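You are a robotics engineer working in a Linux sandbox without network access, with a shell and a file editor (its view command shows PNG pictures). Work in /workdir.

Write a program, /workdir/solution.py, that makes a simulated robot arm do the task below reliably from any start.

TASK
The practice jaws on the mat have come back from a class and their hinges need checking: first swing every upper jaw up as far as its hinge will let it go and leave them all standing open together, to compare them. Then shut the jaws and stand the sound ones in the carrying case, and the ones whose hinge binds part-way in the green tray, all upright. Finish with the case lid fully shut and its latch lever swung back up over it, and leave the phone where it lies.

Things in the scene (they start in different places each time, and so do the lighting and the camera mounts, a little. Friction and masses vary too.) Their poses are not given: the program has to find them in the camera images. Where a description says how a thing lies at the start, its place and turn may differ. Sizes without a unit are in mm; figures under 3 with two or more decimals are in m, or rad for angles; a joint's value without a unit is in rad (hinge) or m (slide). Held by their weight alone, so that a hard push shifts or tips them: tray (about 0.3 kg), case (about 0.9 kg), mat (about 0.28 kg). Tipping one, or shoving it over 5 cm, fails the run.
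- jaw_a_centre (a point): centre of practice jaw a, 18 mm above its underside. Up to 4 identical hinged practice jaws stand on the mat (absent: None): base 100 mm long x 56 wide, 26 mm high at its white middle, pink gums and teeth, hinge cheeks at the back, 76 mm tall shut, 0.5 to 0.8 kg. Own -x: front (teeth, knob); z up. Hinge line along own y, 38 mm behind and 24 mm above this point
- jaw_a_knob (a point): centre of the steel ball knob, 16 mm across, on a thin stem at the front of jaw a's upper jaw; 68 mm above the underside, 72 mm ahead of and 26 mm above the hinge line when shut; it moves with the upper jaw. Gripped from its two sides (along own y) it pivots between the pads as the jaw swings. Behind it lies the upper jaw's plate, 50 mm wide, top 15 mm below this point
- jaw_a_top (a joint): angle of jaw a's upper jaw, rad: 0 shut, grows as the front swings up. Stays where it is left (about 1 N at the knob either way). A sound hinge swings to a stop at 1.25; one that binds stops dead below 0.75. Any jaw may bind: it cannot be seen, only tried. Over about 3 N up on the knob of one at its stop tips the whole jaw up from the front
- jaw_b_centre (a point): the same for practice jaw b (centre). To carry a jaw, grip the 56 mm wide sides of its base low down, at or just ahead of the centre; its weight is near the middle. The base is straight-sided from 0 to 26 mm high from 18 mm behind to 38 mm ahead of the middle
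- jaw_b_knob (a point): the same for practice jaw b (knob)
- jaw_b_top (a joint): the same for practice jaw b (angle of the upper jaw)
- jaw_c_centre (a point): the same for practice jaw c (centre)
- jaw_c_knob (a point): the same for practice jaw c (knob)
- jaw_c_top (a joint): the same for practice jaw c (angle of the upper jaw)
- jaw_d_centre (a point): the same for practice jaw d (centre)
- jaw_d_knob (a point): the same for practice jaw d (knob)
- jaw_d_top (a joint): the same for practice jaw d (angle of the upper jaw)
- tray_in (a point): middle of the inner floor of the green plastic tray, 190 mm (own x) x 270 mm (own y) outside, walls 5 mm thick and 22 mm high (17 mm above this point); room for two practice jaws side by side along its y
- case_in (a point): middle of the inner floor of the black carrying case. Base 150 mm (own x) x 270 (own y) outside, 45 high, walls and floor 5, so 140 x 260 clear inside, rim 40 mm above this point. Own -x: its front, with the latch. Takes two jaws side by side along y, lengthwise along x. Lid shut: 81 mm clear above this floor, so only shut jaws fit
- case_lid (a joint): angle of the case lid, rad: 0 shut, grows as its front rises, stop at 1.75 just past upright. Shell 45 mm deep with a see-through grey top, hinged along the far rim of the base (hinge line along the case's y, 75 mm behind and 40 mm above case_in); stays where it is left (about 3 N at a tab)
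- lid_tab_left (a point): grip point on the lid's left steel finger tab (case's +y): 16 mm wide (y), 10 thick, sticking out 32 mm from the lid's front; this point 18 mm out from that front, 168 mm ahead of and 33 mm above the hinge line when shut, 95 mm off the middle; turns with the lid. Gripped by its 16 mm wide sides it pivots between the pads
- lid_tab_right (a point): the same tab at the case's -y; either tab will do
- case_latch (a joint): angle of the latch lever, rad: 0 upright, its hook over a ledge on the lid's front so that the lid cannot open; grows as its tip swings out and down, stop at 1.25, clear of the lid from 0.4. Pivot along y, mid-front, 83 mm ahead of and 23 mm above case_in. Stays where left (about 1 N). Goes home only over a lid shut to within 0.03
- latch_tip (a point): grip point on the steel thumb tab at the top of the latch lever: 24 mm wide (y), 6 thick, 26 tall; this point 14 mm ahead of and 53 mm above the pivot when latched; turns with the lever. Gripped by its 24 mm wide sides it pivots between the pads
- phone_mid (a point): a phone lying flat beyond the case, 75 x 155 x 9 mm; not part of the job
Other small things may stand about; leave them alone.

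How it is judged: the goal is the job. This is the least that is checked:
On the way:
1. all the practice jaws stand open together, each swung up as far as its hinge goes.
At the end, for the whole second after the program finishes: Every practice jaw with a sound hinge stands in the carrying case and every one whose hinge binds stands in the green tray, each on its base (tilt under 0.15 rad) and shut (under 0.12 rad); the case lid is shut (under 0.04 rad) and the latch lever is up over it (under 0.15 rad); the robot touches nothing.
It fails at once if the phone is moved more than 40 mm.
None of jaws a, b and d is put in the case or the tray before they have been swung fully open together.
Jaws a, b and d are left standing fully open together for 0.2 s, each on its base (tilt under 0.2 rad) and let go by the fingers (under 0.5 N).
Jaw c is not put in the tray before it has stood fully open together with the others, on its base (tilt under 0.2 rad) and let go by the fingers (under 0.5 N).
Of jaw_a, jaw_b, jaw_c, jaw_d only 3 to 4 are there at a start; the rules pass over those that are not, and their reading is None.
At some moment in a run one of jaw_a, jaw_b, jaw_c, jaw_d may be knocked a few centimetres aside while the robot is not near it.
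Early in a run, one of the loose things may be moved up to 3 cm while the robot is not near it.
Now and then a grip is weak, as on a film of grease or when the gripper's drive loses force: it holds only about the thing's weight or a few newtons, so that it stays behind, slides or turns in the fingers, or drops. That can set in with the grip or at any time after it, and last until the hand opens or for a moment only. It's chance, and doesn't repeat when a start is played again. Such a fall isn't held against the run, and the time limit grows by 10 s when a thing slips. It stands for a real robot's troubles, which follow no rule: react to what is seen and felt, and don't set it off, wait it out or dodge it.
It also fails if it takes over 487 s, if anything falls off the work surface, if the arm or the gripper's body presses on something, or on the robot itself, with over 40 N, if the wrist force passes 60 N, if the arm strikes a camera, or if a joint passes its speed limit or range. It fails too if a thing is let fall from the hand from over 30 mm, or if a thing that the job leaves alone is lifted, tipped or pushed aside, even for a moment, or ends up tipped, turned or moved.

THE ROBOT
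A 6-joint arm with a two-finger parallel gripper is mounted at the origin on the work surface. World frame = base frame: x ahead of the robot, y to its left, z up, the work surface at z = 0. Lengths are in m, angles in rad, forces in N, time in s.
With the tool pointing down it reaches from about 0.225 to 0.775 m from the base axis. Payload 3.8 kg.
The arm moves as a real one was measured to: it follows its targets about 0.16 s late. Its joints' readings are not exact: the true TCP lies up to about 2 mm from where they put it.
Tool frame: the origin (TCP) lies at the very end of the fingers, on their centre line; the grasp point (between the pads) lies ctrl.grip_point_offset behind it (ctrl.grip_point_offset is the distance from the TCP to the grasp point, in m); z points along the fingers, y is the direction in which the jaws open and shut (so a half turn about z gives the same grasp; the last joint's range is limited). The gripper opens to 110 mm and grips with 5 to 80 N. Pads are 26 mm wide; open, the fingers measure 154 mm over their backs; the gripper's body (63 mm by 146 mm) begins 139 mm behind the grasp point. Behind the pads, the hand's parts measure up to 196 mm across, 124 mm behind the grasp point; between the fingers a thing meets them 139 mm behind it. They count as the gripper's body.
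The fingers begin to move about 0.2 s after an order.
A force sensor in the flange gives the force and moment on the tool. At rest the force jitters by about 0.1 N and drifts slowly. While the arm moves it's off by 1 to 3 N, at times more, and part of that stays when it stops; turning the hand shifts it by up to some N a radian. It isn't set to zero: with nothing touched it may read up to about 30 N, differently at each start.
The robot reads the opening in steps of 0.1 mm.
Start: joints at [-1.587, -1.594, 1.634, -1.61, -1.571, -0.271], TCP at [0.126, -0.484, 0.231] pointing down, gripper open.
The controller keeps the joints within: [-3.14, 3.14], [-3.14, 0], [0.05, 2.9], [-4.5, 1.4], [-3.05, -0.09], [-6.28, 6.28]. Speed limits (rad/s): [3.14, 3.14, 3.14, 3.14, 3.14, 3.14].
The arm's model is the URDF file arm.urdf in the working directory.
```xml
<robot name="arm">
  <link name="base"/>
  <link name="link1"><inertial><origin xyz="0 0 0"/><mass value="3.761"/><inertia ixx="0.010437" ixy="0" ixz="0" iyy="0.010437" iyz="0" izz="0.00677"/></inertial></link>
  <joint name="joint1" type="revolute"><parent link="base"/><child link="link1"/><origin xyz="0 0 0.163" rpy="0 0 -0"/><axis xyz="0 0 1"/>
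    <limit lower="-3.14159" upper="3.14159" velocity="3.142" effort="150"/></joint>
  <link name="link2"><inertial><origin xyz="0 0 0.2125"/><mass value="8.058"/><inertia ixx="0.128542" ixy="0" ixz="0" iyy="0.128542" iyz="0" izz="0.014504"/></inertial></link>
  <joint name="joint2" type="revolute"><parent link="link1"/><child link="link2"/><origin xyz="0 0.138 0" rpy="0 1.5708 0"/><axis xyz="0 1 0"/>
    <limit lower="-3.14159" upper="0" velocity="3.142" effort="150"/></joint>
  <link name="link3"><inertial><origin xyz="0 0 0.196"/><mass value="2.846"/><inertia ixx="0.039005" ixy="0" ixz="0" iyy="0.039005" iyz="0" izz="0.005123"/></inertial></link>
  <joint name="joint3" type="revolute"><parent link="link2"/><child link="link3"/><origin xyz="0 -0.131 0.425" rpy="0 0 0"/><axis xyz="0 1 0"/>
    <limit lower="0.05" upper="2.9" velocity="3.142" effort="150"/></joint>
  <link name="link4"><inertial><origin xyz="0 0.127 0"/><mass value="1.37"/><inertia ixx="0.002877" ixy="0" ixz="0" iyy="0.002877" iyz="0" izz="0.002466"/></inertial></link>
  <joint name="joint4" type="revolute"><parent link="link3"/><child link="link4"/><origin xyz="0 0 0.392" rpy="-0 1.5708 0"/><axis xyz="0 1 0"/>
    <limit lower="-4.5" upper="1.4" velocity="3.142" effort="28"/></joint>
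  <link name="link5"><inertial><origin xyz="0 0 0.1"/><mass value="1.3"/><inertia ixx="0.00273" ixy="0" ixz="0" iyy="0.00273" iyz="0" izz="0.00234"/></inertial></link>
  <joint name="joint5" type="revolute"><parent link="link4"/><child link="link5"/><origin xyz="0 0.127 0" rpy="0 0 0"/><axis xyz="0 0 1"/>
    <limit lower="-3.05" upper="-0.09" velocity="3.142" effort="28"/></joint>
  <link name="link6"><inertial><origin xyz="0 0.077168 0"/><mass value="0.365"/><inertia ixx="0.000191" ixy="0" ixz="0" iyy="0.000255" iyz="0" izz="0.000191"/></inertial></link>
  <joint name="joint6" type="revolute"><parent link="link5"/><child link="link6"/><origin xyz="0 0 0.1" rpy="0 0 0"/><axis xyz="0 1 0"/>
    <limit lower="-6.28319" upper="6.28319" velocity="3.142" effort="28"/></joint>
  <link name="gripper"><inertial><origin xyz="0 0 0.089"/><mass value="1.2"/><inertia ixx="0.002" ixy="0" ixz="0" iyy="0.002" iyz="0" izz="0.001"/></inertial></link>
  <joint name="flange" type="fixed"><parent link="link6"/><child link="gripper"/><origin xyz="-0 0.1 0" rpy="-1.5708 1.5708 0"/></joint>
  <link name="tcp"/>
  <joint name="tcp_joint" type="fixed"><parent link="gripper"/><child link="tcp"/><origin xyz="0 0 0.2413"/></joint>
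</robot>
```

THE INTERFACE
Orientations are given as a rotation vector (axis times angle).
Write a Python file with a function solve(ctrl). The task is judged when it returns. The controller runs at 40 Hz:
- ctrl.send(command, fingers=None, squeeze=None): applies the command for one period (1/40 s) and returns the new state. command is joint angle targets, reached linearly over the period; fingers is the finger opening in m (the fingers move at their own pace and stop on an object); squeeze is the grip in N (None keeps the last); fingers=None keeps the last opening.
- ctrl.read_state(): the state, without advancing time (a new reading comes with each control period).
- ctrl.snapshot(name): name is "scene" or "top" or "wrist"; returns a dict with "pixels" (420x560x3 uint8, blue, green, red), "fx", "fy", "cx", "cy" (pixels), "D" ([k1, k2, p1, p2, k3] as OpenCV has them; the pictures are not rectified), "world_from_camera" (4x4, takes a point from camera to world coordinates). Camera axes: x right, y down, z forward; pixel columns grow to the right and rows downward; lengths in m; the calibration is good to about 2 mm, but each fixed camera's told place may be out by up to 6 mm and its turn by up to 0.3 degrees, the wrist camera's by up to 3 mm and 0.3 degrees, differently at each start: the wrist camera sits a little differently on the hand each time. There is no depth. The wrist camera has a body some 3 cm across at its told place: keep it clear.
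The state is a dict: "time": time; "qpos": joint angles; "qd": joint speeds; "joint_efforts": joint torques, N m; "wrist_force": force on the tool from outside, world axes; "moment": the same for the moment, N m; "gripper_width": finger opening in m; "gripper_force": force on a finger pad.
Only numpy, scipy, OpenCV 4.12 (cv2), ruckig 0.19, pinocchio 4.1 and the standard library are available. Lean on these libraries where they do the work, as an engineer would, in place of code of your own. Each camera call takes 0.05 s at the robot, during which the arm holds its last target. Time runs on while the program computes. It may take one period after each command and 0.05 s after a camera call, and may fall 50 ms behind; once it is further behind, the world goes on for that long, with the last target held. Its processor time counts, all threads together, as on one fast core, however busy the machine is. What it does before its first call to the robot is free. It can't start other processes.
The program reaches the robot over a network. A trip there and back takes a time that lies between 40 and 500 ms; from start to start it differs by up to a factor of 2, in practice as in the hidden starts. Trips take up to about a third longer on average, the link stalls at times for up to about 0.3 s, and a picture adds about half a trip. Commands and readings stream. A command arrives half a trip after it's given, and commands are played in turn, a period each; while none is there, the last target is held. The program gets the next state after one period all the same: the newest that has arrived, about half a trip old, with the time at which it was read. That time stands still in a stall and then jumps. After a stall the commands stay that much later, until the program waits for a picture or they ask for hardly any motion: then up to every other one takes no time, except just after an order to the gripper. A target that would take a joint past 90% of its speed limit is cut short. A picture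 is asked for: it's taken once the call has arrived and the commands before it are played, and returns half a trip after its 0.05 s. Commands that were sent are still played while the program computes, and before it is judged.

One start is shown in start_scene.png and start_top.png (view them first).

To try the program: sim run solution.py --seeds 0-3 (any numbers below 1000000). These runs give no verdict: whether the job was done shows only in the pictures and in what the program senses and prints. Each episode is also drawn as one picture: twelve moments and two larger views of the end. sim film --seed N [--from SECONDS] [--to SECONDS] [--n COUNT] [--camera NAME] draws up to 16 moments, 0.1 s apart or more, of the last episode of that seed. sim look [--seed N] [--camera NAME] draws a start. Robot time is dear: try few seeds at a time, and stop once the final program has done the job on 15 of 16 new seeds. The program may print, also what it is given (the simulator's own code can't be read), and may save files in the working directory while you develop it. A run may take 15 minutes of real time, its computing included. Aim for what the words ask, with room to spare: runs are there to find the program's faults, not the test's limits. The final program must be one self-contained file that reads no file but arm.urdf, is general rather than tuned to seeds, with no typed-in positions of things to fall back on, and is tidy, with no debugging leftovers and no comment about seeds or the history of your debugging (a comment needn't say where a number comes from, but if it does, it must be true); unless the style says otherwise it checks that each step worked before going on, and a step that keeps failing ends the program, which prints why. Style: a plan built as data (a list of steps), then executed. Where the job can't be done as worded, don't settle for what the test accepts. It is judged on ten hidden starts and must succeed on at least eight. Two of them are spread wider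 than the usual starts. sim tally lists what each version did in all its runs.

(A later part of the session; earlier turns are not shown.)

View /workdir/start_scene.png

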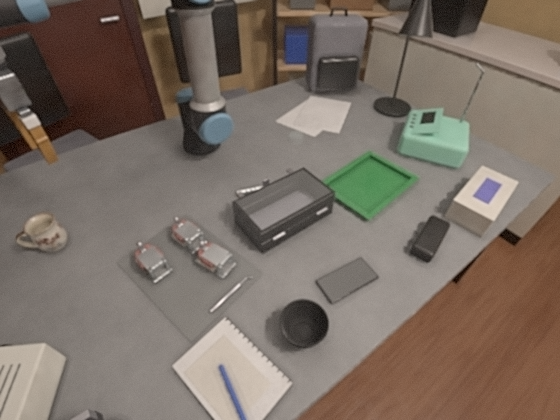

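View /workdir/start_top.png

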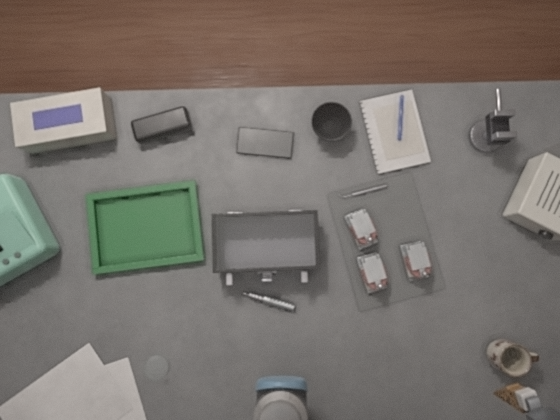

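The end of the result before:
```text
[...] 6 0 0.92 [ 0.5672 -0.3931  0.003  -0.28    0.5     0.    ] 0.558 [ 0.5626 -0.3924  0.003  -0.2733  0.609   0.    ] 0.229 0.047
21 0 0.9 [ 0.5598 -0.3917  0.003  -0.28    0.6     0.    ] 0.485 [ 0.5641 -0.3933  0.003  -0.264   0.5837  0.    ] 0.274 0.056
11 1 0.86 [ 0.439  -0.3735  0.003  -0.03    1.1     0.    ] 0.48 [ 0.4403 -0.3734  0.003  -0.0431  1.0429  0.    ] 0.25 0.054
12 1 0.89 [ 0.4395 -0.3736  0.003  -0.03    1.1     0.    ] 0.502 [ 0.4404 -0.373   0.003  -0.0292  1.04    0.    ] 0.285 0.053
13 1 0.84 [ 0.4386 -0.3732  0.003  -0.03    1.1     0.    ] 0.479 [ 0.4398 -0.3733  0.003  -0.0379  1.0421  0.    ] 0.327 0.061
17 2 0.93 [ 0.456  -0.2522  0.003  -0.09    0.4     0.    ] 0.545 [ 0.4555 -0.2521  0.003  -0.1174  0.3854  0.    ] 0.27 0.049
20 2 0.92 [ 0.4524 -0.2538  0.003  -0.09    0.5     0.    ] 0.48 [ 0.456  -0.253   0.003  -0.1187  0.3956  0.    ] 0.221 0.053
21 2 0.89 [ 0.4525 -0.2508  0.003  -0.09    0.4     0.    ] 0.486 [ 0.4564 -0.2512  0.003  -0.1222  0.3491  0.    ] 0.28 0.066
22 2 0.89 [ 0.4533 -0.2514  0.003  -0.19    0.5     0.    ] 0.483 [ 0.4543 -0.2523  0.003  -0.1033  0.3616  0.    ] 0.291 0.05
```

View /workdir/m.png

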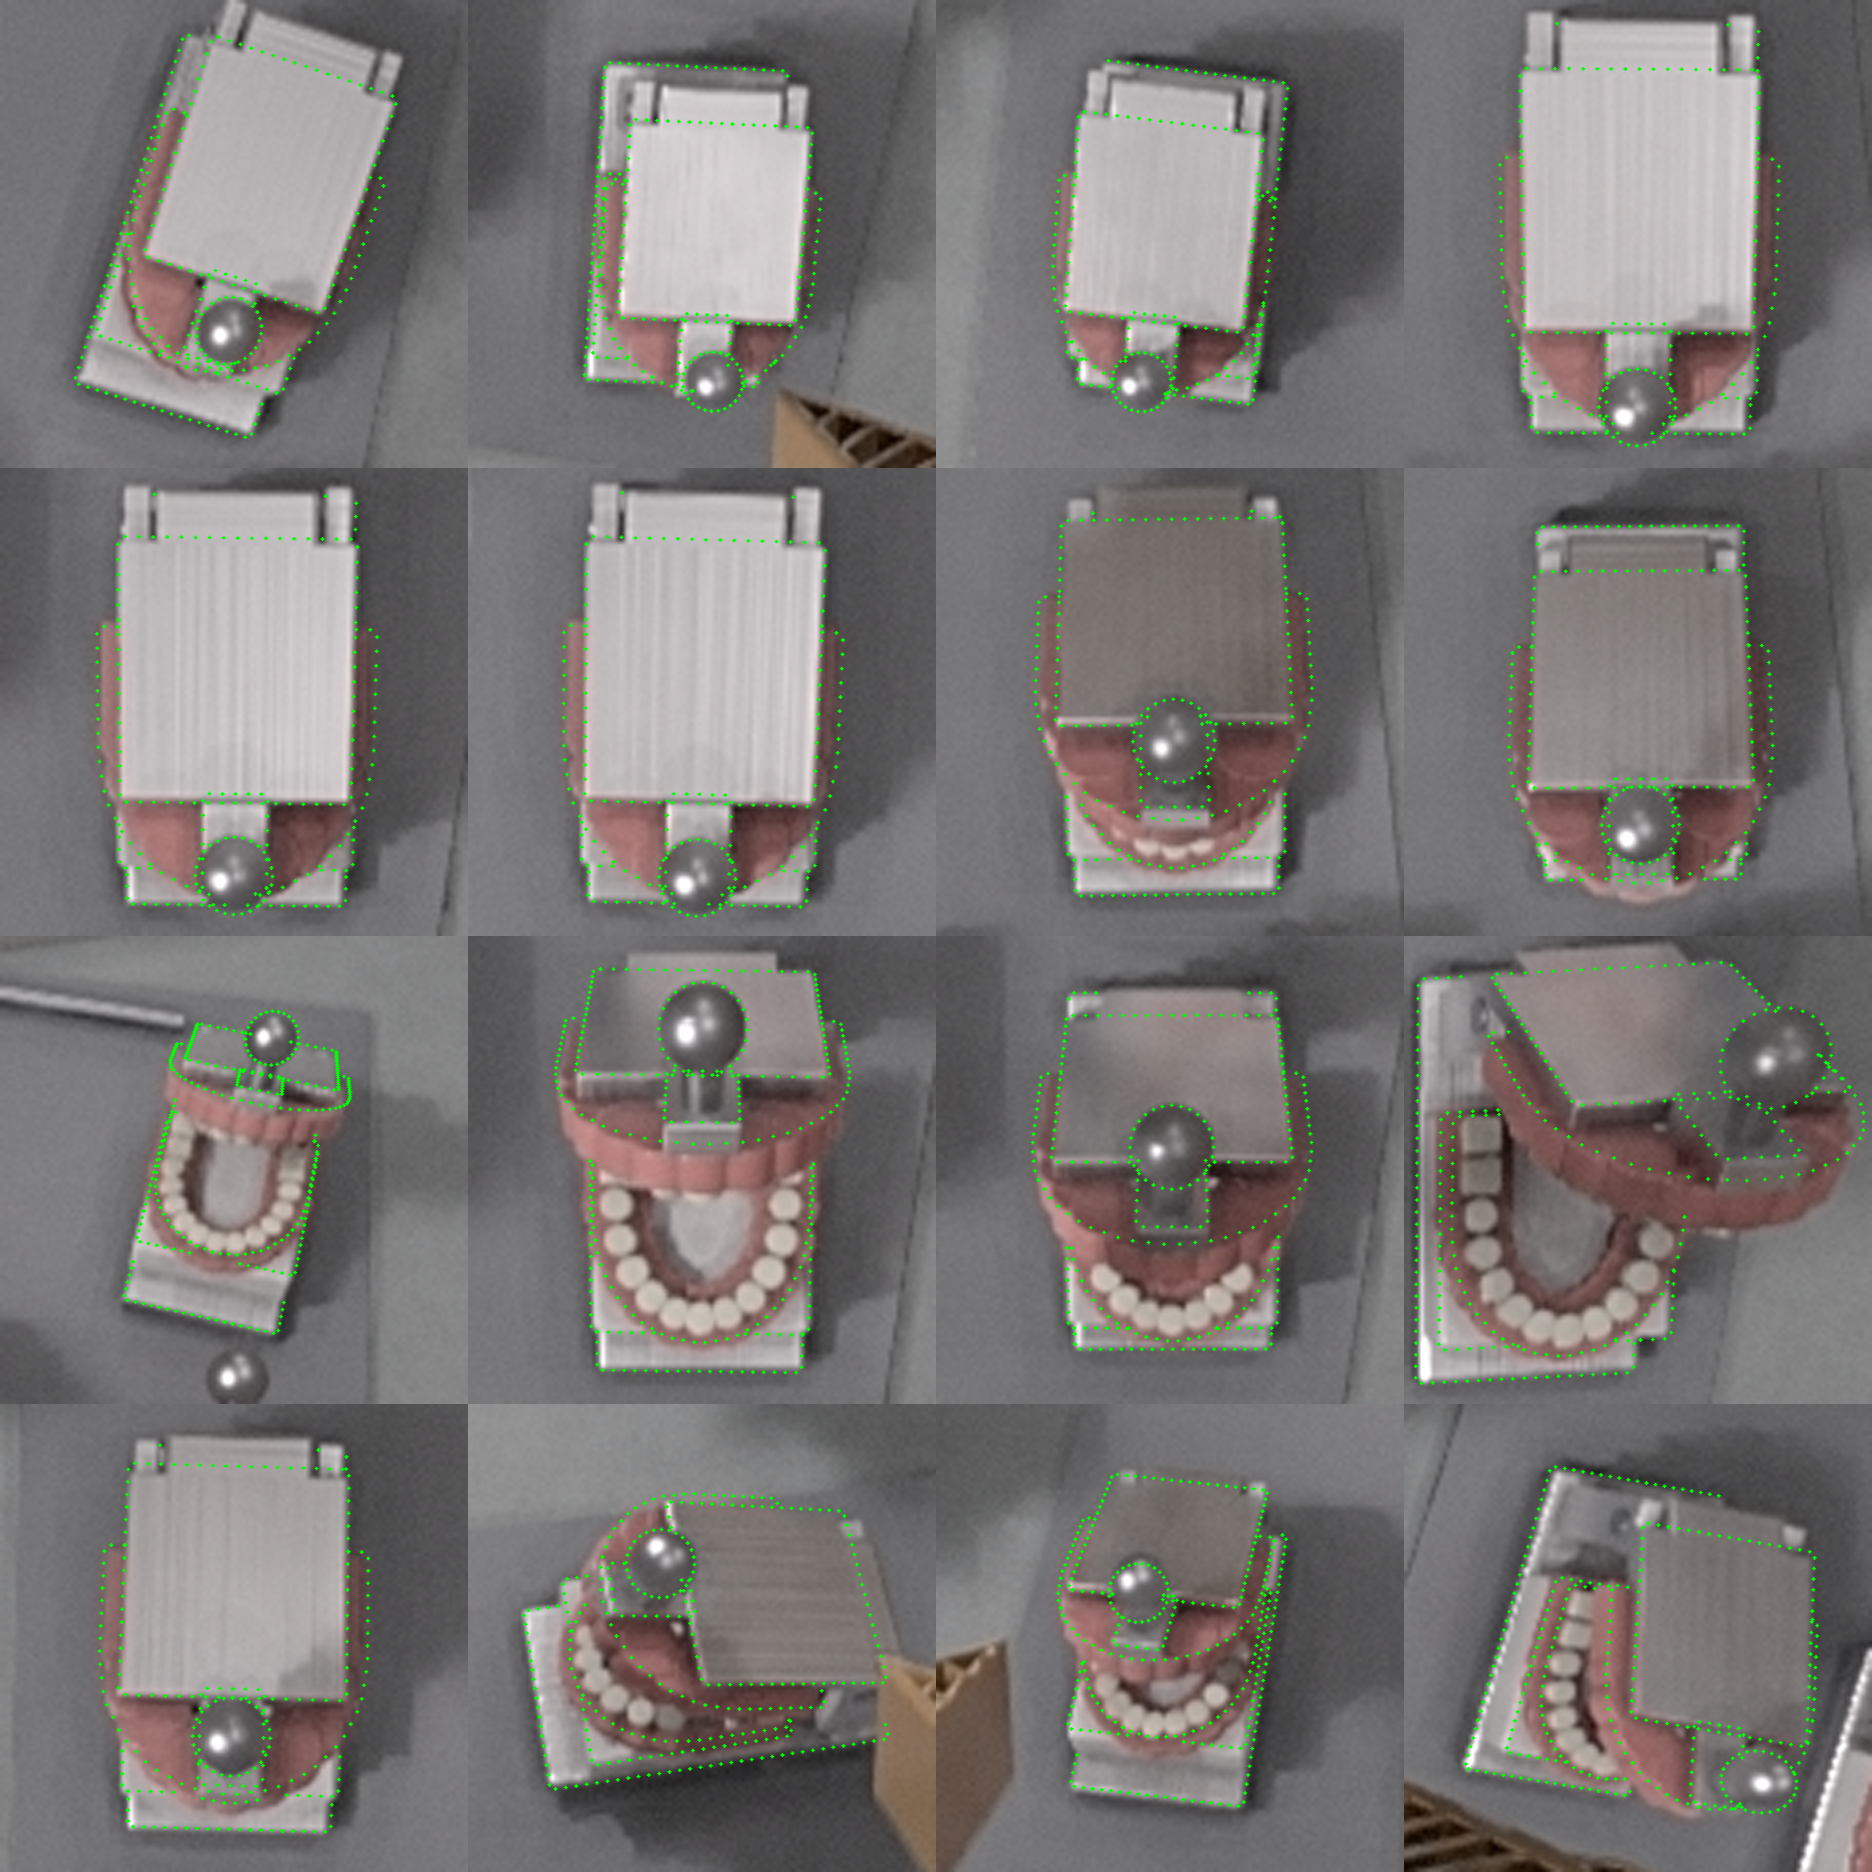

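```bash
cd /workdir; cat > dev/t2.py <<'E'
import sys,time;sys.path.insert(0,'dev')
from vt import *
from p1_vision import *
o,L=pickle.load(open('data/exp1.pkl','rb'))
J=[(.5633,-.392,-.28),(.4334,-.3714,-.03),(.458,-.2505,-.09)]
cases=[(0,0,0),(0,1,0),(0,2,0),(1,0,0),(7,1,0),(13,2,0),(5,0,.6),(6,0,.6),(21,0,.6),(11,1,1.1),(12,1,1.1),(13,1,1.1),(17,2,.4),(20,2,.4),(21,2,.4),(22,2,.4)]
D=dict(bh=6,bx=-50,bb=50,wx=-38,wz=26,lf=-40,lm=-10,lw=27,lz=32,uf=-41,um=-10,uw=30,uz0=41,uz1=49,p0=-20,p1=35,pw=25,t0=-40,tw=7,r1=46,rw=17,c0=35,c1=48,cy0=19.5,cy1=25,cz=49,pz=53,z=3)
def mk(D):
    g=type('o',(),D)
    return Model([
    Prism(rectangle(g.bx, g.bb, -28, 28), 0, g.bh),
    Prism(rectangle(g.wx, 18, -28, 28), 6, g.wz),
    Prism(arch(g.lf, g.lm, 17, g.lw), 26, g.lz, shade=1),
    Prism(arch(-36, -10, 17, 23), 32, 36, shade=0.3, edges=""),
    Prism(rectangle(g.c0, g.c1, g.cy0, g.cy1), 6, g.cz),
    Prism(rectangle(g.c0, g.c1, -g.cy1, -g.cy0), 6, g.cz),
    Prism(arch(g.uf, g.um, 17, g.uw), g.uz0, g.uz1, JAW_HINGE, shade=1,edges='top bottom'),
    Prism(rectangle(33, g.r1, -g.rw, g.rw), 49, g.pz, JAW_HINGE),
    Prism(rectangle(g.p0, g.p1, -g.pw, g.pw), 49, g.pz, JAW_HINGE, weight=1.5),
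    Prism(rectangle(g.t0, -18, -g.tw, g.tw), 49, g.pz, JAW_HINGE),
    Prism(disc(-34, 6), 63, 73, JAW_HINGE, edges=""),
], spacing=3, ball=(JAW_HINGE, JAW_HINGE.handle, 8))
V=[];P=[]
for i,j,a in cases:
    v=View(o[i]);p=np.array([J[j][0],J[j][1],.003,J[j][2],0,0])
    s,p=v.match(JAW,v.pink,variants(p,yaw=p[3]+np.arange(-2,3)*.1,top=np.arange(0,1.3,.1)),.04)
    V.append(v);P.append(v.fit(JAW,p,{X:.004,Y:.004,YAW:.08,TOP:.1})[1])
def sc(D):
    m=mk(D);r=[]
    for v,p in zip(V,P):
        s,_,w=v.edge_profiles(m,p,[],(),1);r.append(s[:,3:6].mean(1)@w)
    return np.mean(r)
for it in range(3):
    for k in D:
        if k=='z':continue
        D[k]=max([D[k]+d for d in(-2,-1,-.5,0,.5,1,2)],key=lambda x:sc({**D,k:x}))
    m=mk(D)
    for i,(v,p) in enumerate(zip(V,P)):
        fr={X:.002,Y:.002,YAW:.04,Z:.002}
        if cases[i][2]:fr[TOP]=.05
        else:p[TOP]=0
        P[i]=v.fit(m,p,fr)[1]
    print(sc(D),D)
print(np.array(P))
cv2.imwrite('m.png',sheet([overlay(v,m,p,60,3.9) for v,p in zip(V,P)],4))
E
python3 dev/t2.py
cat > dev/t3.py <<'E'
import sys,time;sys.path.insert(0,'dev')
from vt import *
from p1_vision import *
o,L=pickle.load(open('data/exp1.pkl','rb'));ims=[]
for i,l,a in[(22,0,0),(23,0,0),(24,0,.8),(25,1.66,.8),(26,1.66,.8),(21,0,0)]:
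    v=View(o[i]);p=np.array([.5609,.0028,0,.0668,l,a])
    e,q=v.fit(CASE,p,{X:.004,Y:.004,YAW:.03,LID:.03,LATCH:.1});print(e,q);ims.append(overlay(v,CASE,q,200,1.6,at=(280,190)))
cv2.imwrite('m2.png',sheet(ims,3))
s=pickle.load(open(glob.glob('data/survey*')[0],'rb'));ims=[]
for f in ['start_top.png']+['pics/look_%d.png'%i for i in range(1,7)]:
    v=View({**s[1],'pixels':cv2.imread(f)});ims.append((np.dstack([v.dark,v.green,v.pink])*255).astype('u1'))
v=View(o[21]);ims.append((np.dstack([v.dark,v.green,v.pink])*255).astype('u1'))
v=View(o[22]);ims.append((np.dstack([v.dark,v.green,v.pink])*255).astype('u1'))
cv2.imwrite('m3.png',sheet(ims,3))
E
python3 dev/t3.py
```

View /workdir/m2.png

View /workdir/m3.png

```text
0.5353088856484315 {'bh': 6, 'bx': -50, 'bb': 50.5, 'wx': -37.5, 'wz': 25, 'lf': -38, 'lm': -8, 'lw': 25, 'lz': 30, 'uf': -42, 'um': -8, 'uw': 29.5, 'uz0': 39, 'uz1': 48, 'p0': -20, 'p1': 34, 'pw': 25, 't0': -42, 'tw': 7, 'r1': 44, 'rw': 16.5, 'c0': 33, 'c1': 46, 'cy0': 18.5, 'cy1': 24, 'cz': 48.5, 'pz': 53, 'z': 3}
0.5389559869458234 {'bh': 6, 'bx': -50, 'bb': 50.5, 'wx': -38.0, 'wz': 24, 'lf': -38, 'lm': -7, 'lw': 25, 'lz': 31, 'uf': -41.5, 'um': -8, 'uw': 29.5, 'uz0': 39, 'uz1': 48, 'p0': -20.5, 'p1': 34, 'pw': 25, 't0': -43, 'tw': 7, 'r1': 44, 'rw': 16.5, 'c0': 32, 'c1': 46, 'cy0': 19.0, 'cy1': 24, 'cz': 49.5, 'pz': 53, 'z': 3}
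0.5401152531715305 {'bh': 6.5, 'bx': -50, 'bb': 50.5, 'wx': -38.0, 'wz': 24, 'lf': -38, 'lm': -6.5, 'lw': 25, 'lz': 31.5, 'uf': -42.0, 'um': -8.5, 'uw': 29.5, 'uz0': 39, 'uz1': 48, 'p0': -20.5, 'p1': 34, 'pw': 25, 't0': -43, 'tw': 7, 'r1': 44, 'rw': 16.5, 'c0': 32, 'c1': 46, 'cy0': 19.0, 'cy1': 24, 'cz': 49.5, 'pz': 53, 'z': 3}
[[ 0.5633 -0.3918  0.0005 -0.2914  0.      0.    ]
 [ 0.433  -0.3712  0.0007 -0.0335  0.      0.    ]
 [ 0.4572 -0.2518  0.0013 -0.1139  0.      0.    ]
 [ 0.5633 -0.3905  0.0018 -0.29    0.      0.    ]
 [ 0.4339 -0.3714  0.0019 -0.039   0.      0.    ]
 [ 0.4575 -0.2524  0.0014 -0.1134  0.      0.    ]
 [ 0.563  -0.3929  0.0009 -0.2694  0.6013  0.    ]
 [ 0.563  -0.3925  0.003  -0.2699  0.6031  0.    ]
 [ 0.5635 -0.3926  0.002  -0.2659  0.6042  0.    ]
 [ 0.4411 -0.3735  0.0025 -0.0389  1.0341  0.    ]
 [ 0.4413 -0.3731  0.0052 -0.0298  1.0328  0.    ]
 [ 0.4401 -0.3739  0.002  -0.0337  1.0387  0.    ]
 [ 0.4544 -0.2519  0.0009 -0.1211  0.4159  0.    ]
 [ 0.4559 -0.2515 -0.0019 -0.1206  0.4254  0.    ]
 [ 0.4551 -0.2507  0.0015 -0.1147  0.3977  0.    ]
 [ 0.453  -0.2538 -0.0004 -0.1104  0.3913  0.    ]]
0.5769146302700938 [ 0.5614  0.0026  0.      0.0662 -0.0078  0.0162]
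0.4536785997839814 [ 0.5592 -0.0005  0.      0.065   0.037  -0.0427]
0.5739004938902024 [0.5612 0.0025 0.     0.0724 0.0086 0.7046]
0.6137041194793282 [0.5672 0.0033 0.     0.0597 1.6232 0.7301]
0.6432580909083695 [0.567  0.0027 0.     0.0579 1.661  0.7623]
0.5919288673094166 [ 0.5618  0.0045  0.      0.0647 -0.0077  0.0318]
```

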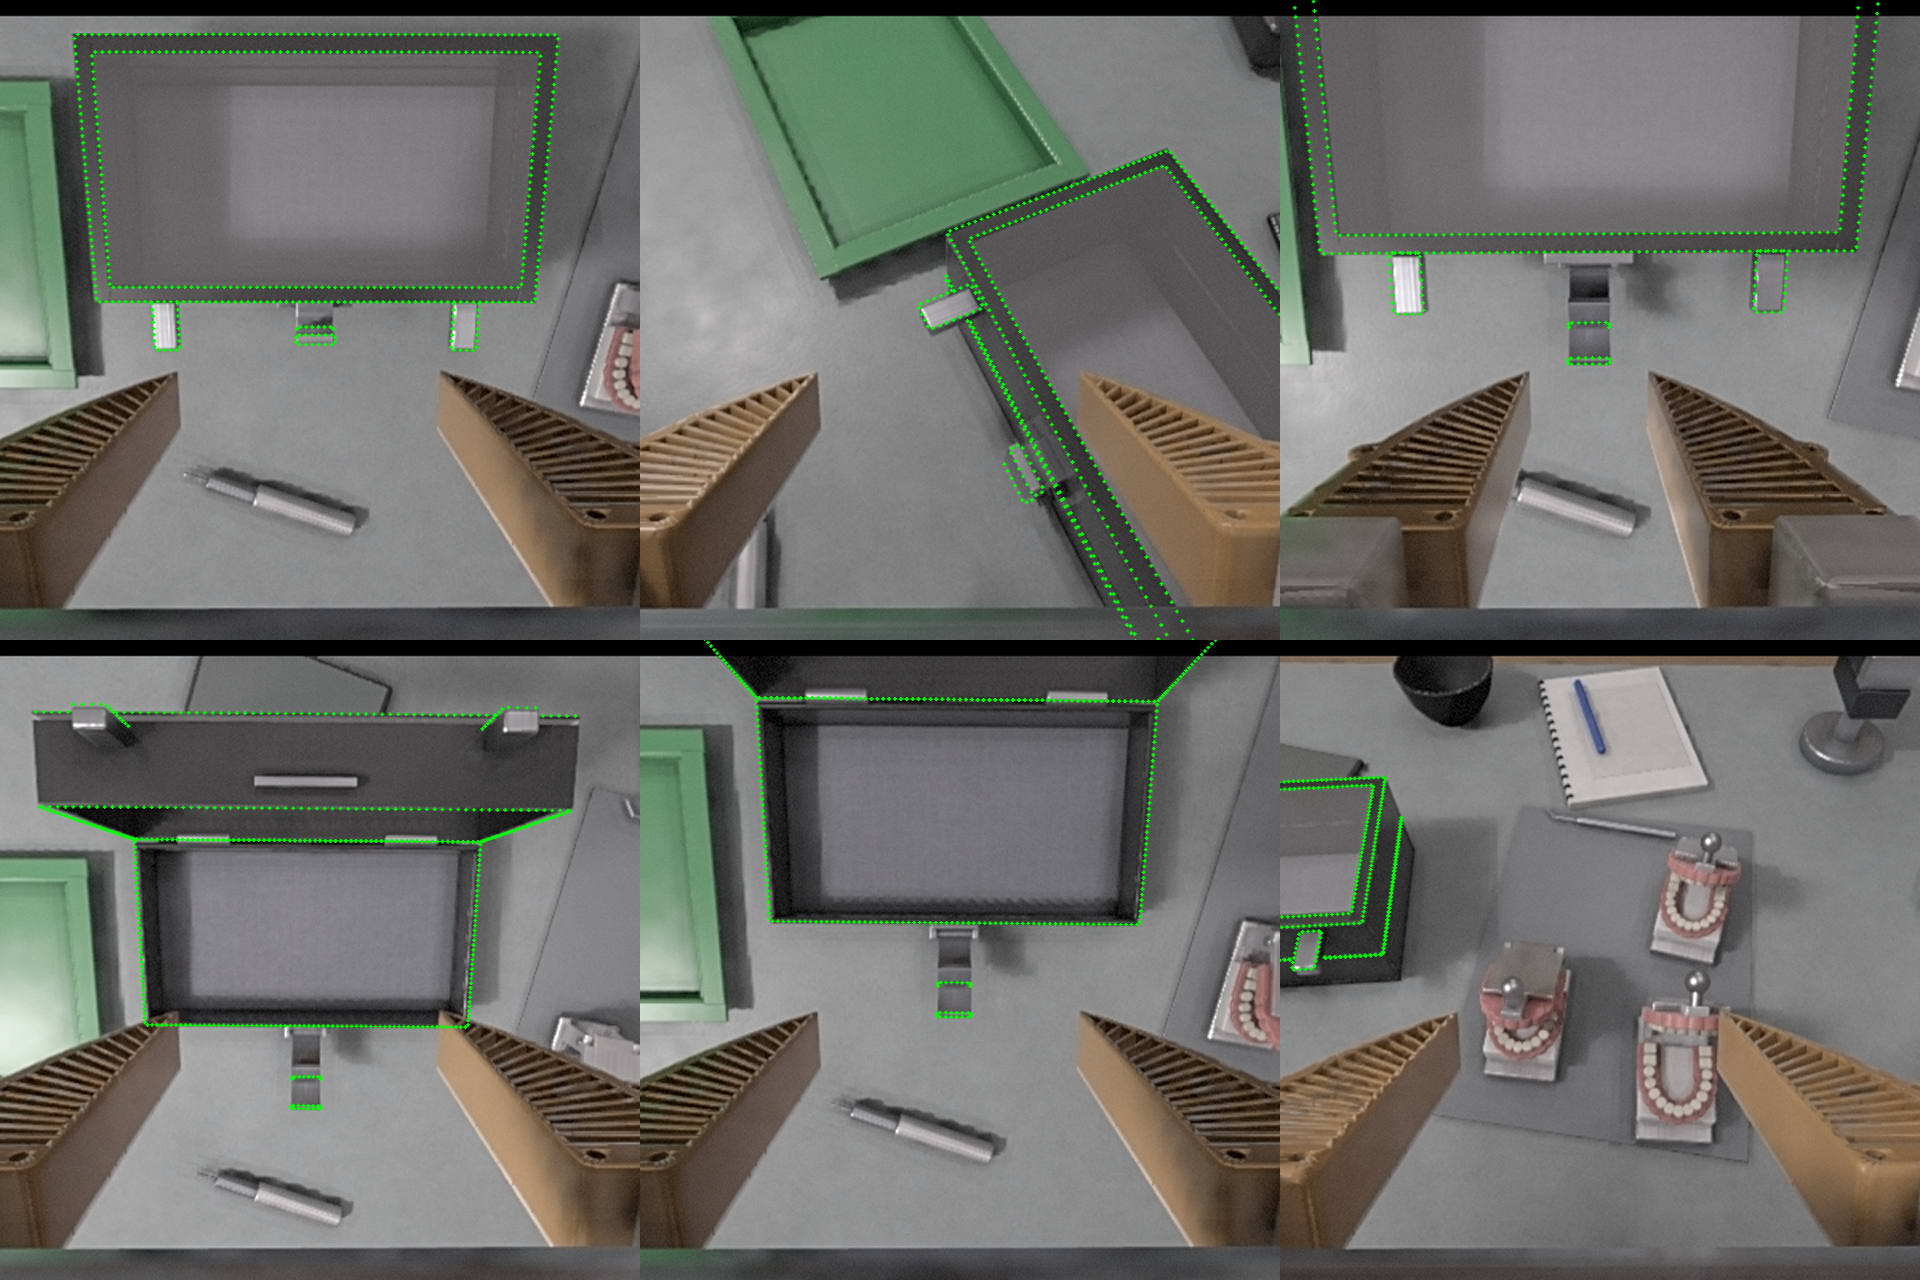

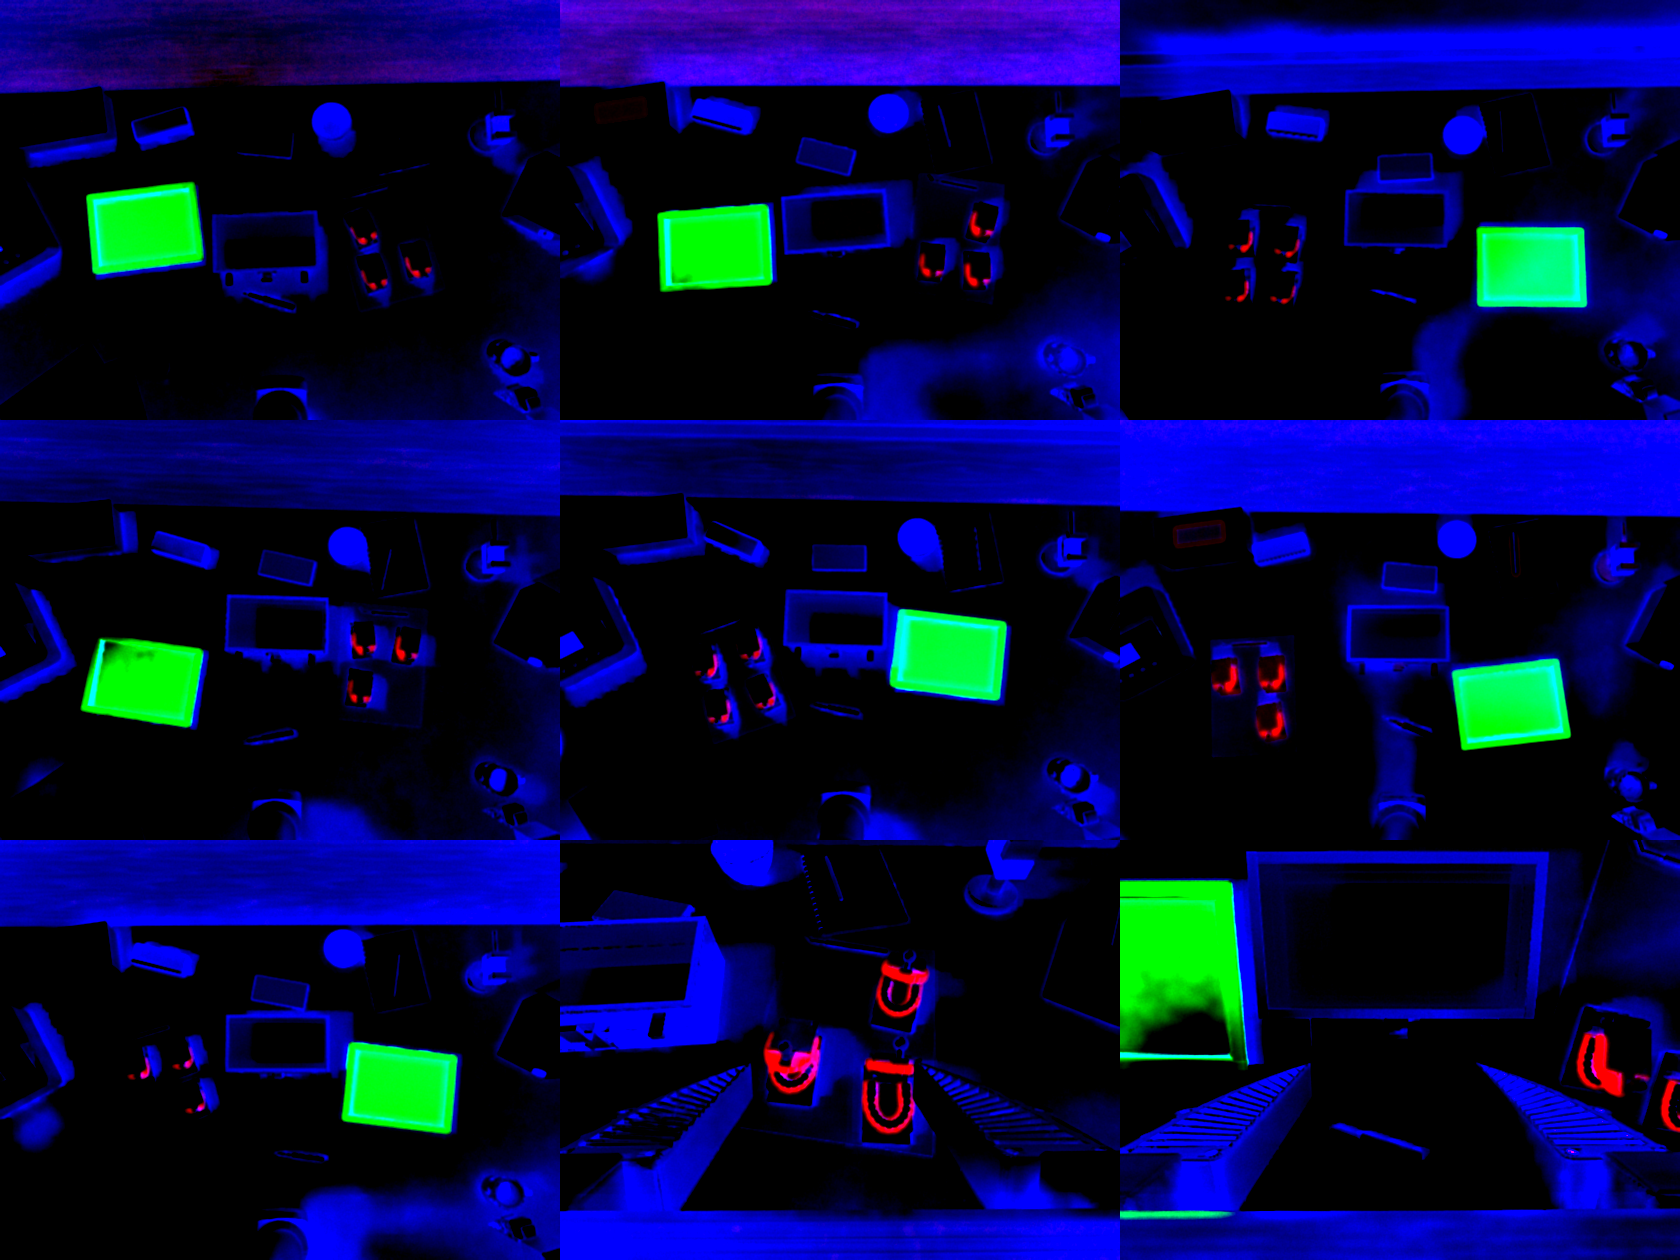

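```bash
cd /workdir; cat > dev/t4.py <<'E'
import sys,time;sys.path.insert(0,'dev')
from vt import *
o,L=pickle.load(open('data/exp1.pkl','rb'));ims=[]
for i in(0,24,3):
    p=o[i];T=p['T'];im=cv2.resize(p['pixels'][200:340,150:400],None,fx=6,fy=6,interpolation=cv2.INTER_CUBIC)
    for sy in(1,-1):
        for x,z in [(x,z) for x in(-.013,.013) for z in np.arange(0,-.08,-.005)]+[(x,0) for x in np.arange(-.013,.013,.002)]:
            u=proj(p,T[:3,:3]@[x,sy*p['w']/2,z]+T[:3,3]);cv2.circle(im,tuple(((u-[150,200]+.5)*6).astype(int)),2,(0,255,0),-1)
    ims.append(im[:620]);print(p['w'])
cv2.imwrite('m.png',np.vstack(ims))
l=[s for s in L if s['tag']!='move' and s['tag']]
F=np.array([s['wrist_force'] for s in l]);M=np.array([s['moment'] for s in l]);tg=np.array([s['tag'] for s in l])
for t in set(tg):
    k=tg==t;print(t,1/np.polyfit(M[k,0],F[k,1],1)[0],1/np.polyfit(M[k,1],F[k,0],1)[0])
t=np.array([s['time'] for s in L]);print(np.unique(np.round(np.diff(t),3),return_counts=True))
# lag
l=[s for s in L if s['tag']=='lid'];pc=np.array([s['pc'][2] for s in l]);p=np.array([s['p'][2] for s in l]);print([np.argmax(p>h)-np.argmax(pc>h) for h in(.09,.12,.15,.18)])
l=[s for s in L if s['tag']=='j1'];print(np.array([s['gripper_width'] for s in l])[:50]*1e3)
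E
python3 dev/t4.py
```

View /workdir/m.png

```text
0.110514
0.049946
0.012995
latch 0.3191568448733693 -0.3392114993172321
j1 0.31286259469830646 -0.32180709311187156
lid 0.34030397257737605 -0.40026563703699203
j2 0.40344432649540884 -0.3538951129207964
j0 0.3336367405101895 -0.29071930790716866
(array([0.   , 0.008, 0.017, 0.025, 0.033, 0.042, 0.05 , 0.058, 0.067, 0.075, 0.083, 0.092, 0.1  , 0.108, 0.117, 0.125, 0.133, 0.142, 0.15 , 0.158,
       0.183, 0.2  , 0.225, 0.233, 0.258, 0.275, 0.642, 0.658, 0.692, 0.7  , 0.717, 0.725, 0.75 , 0.767, 0.775, 0.783, 0.808, 0.825, 0.833, 0.85 ,
       0.858, 0.867, 0.933, 0.958]), array([ 318,  129,  160, 2769,   51,   31,   28,   25,   22,   16,   12,   12,   13,    7,    4,    8,    2,    2,    5,    2,    2,    1,    1,
          2,    1,    1,    1,    1,    1,    2,    1,    3,    2,    2,    1,    3,    1,    3,    1,    3,    1,    1,    1,    1]))
[np.int64(-71), np.int64(27), np.int64(27), np.int64(28)]
[40.002 40.002 40.002 40.002 40.002 40.002 40.002 40.002 40.002 40.002 40.002 40.002 40.002 40.002 40.002 40.002 40.002 40.002 40.002 40.002 40.002
 40.002 40.002 40.002 40.002 40.002 40.002 40.002 39.437 35.256 28.476 20.114 12.656 12.995 12.995 12.995 12.995 12.995 12.995 12.995 12.995 12.995
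 12.995 12.995 12.995 12.995 12.995 12.995 12.995 12.995]
```

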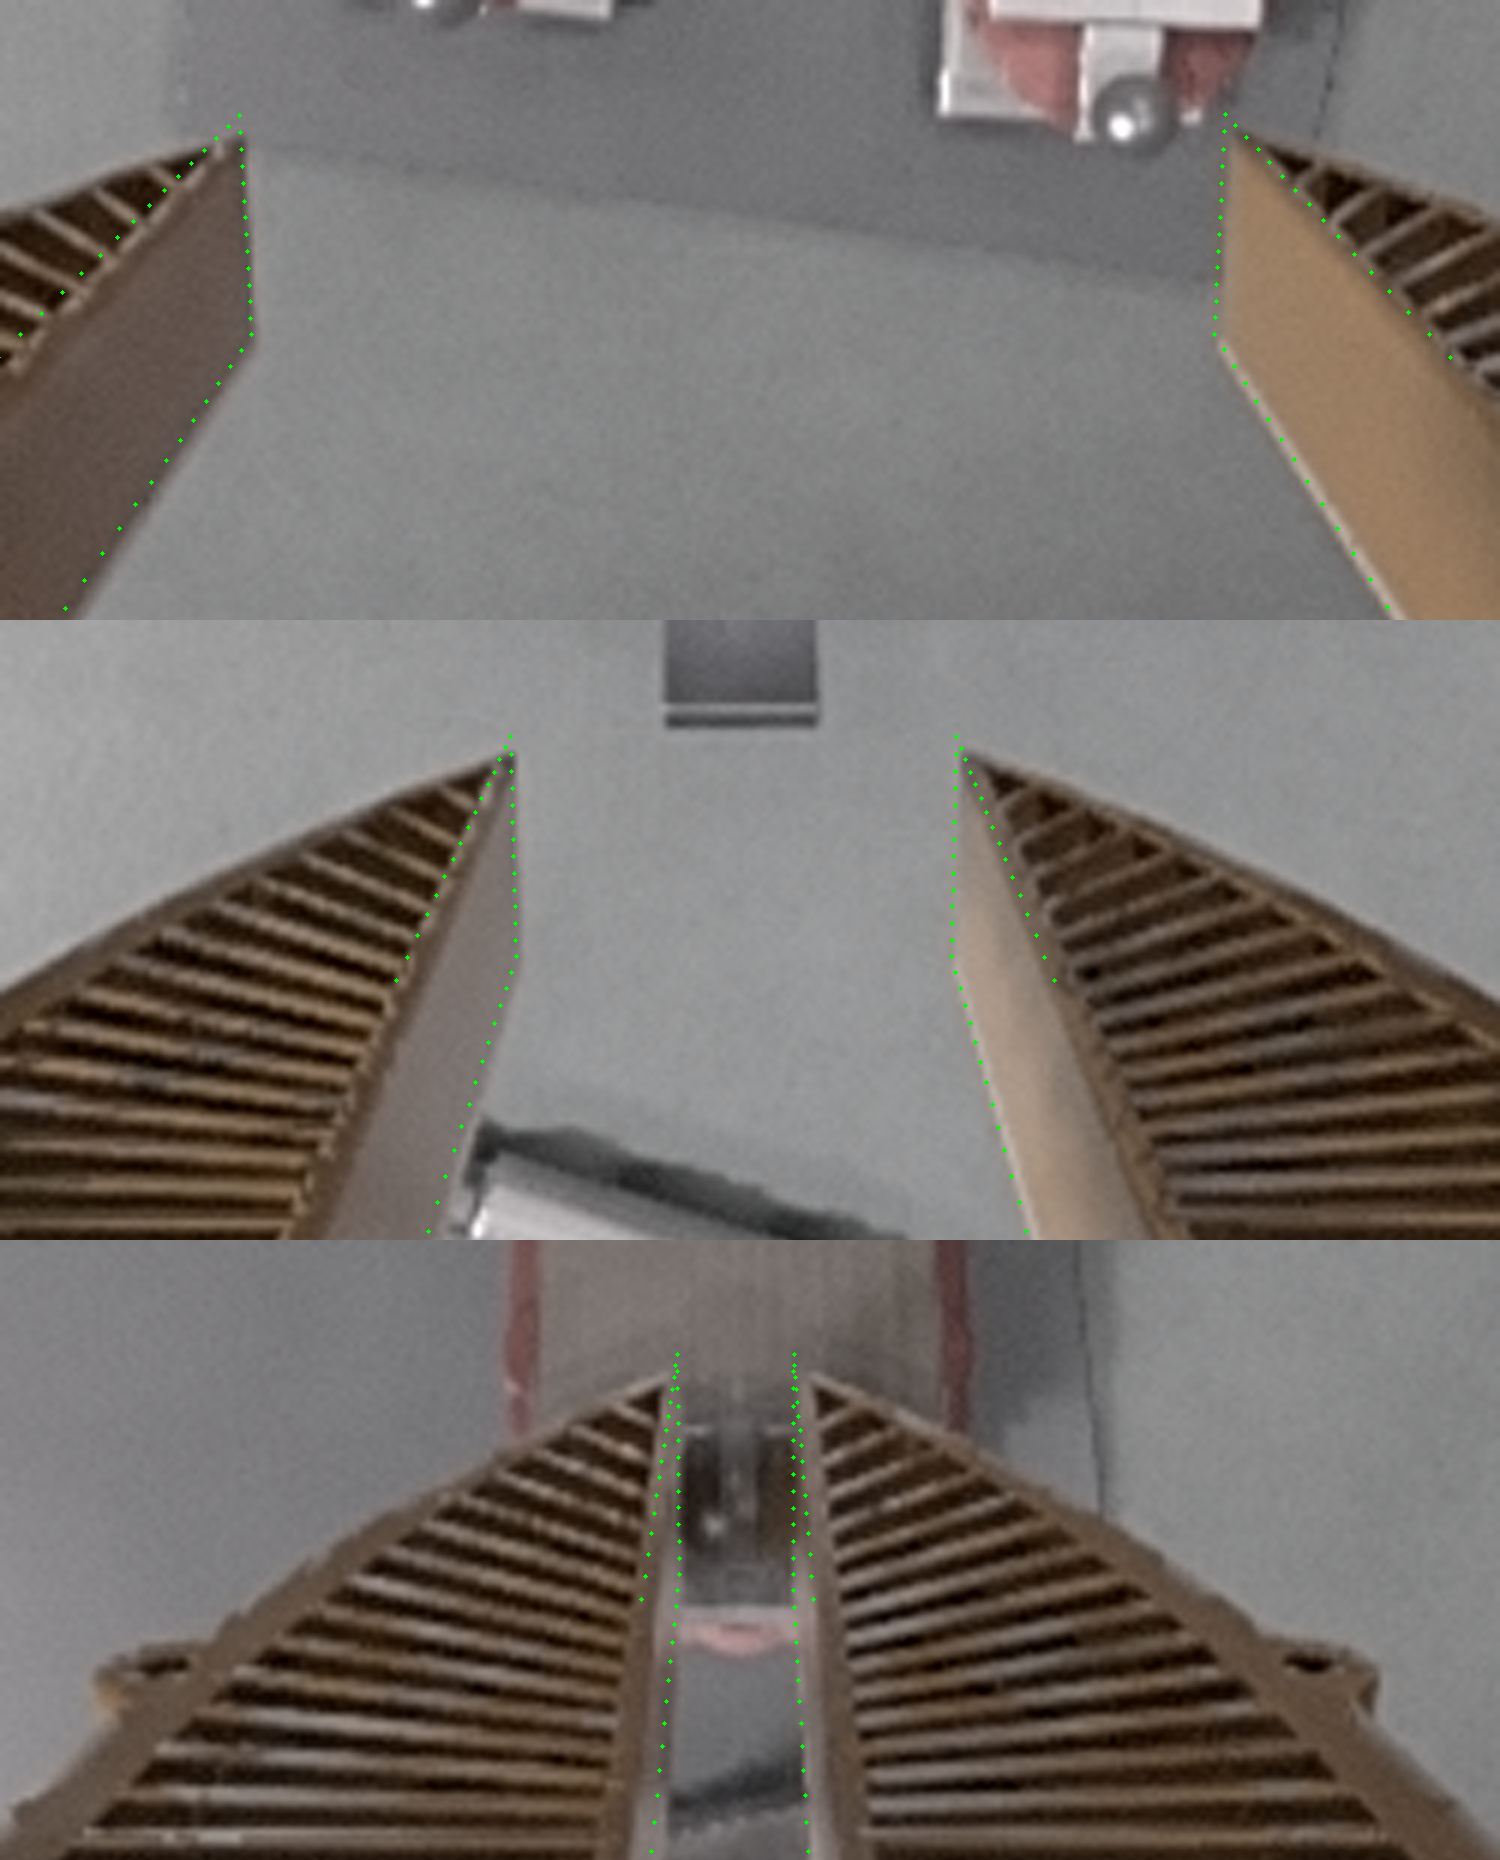

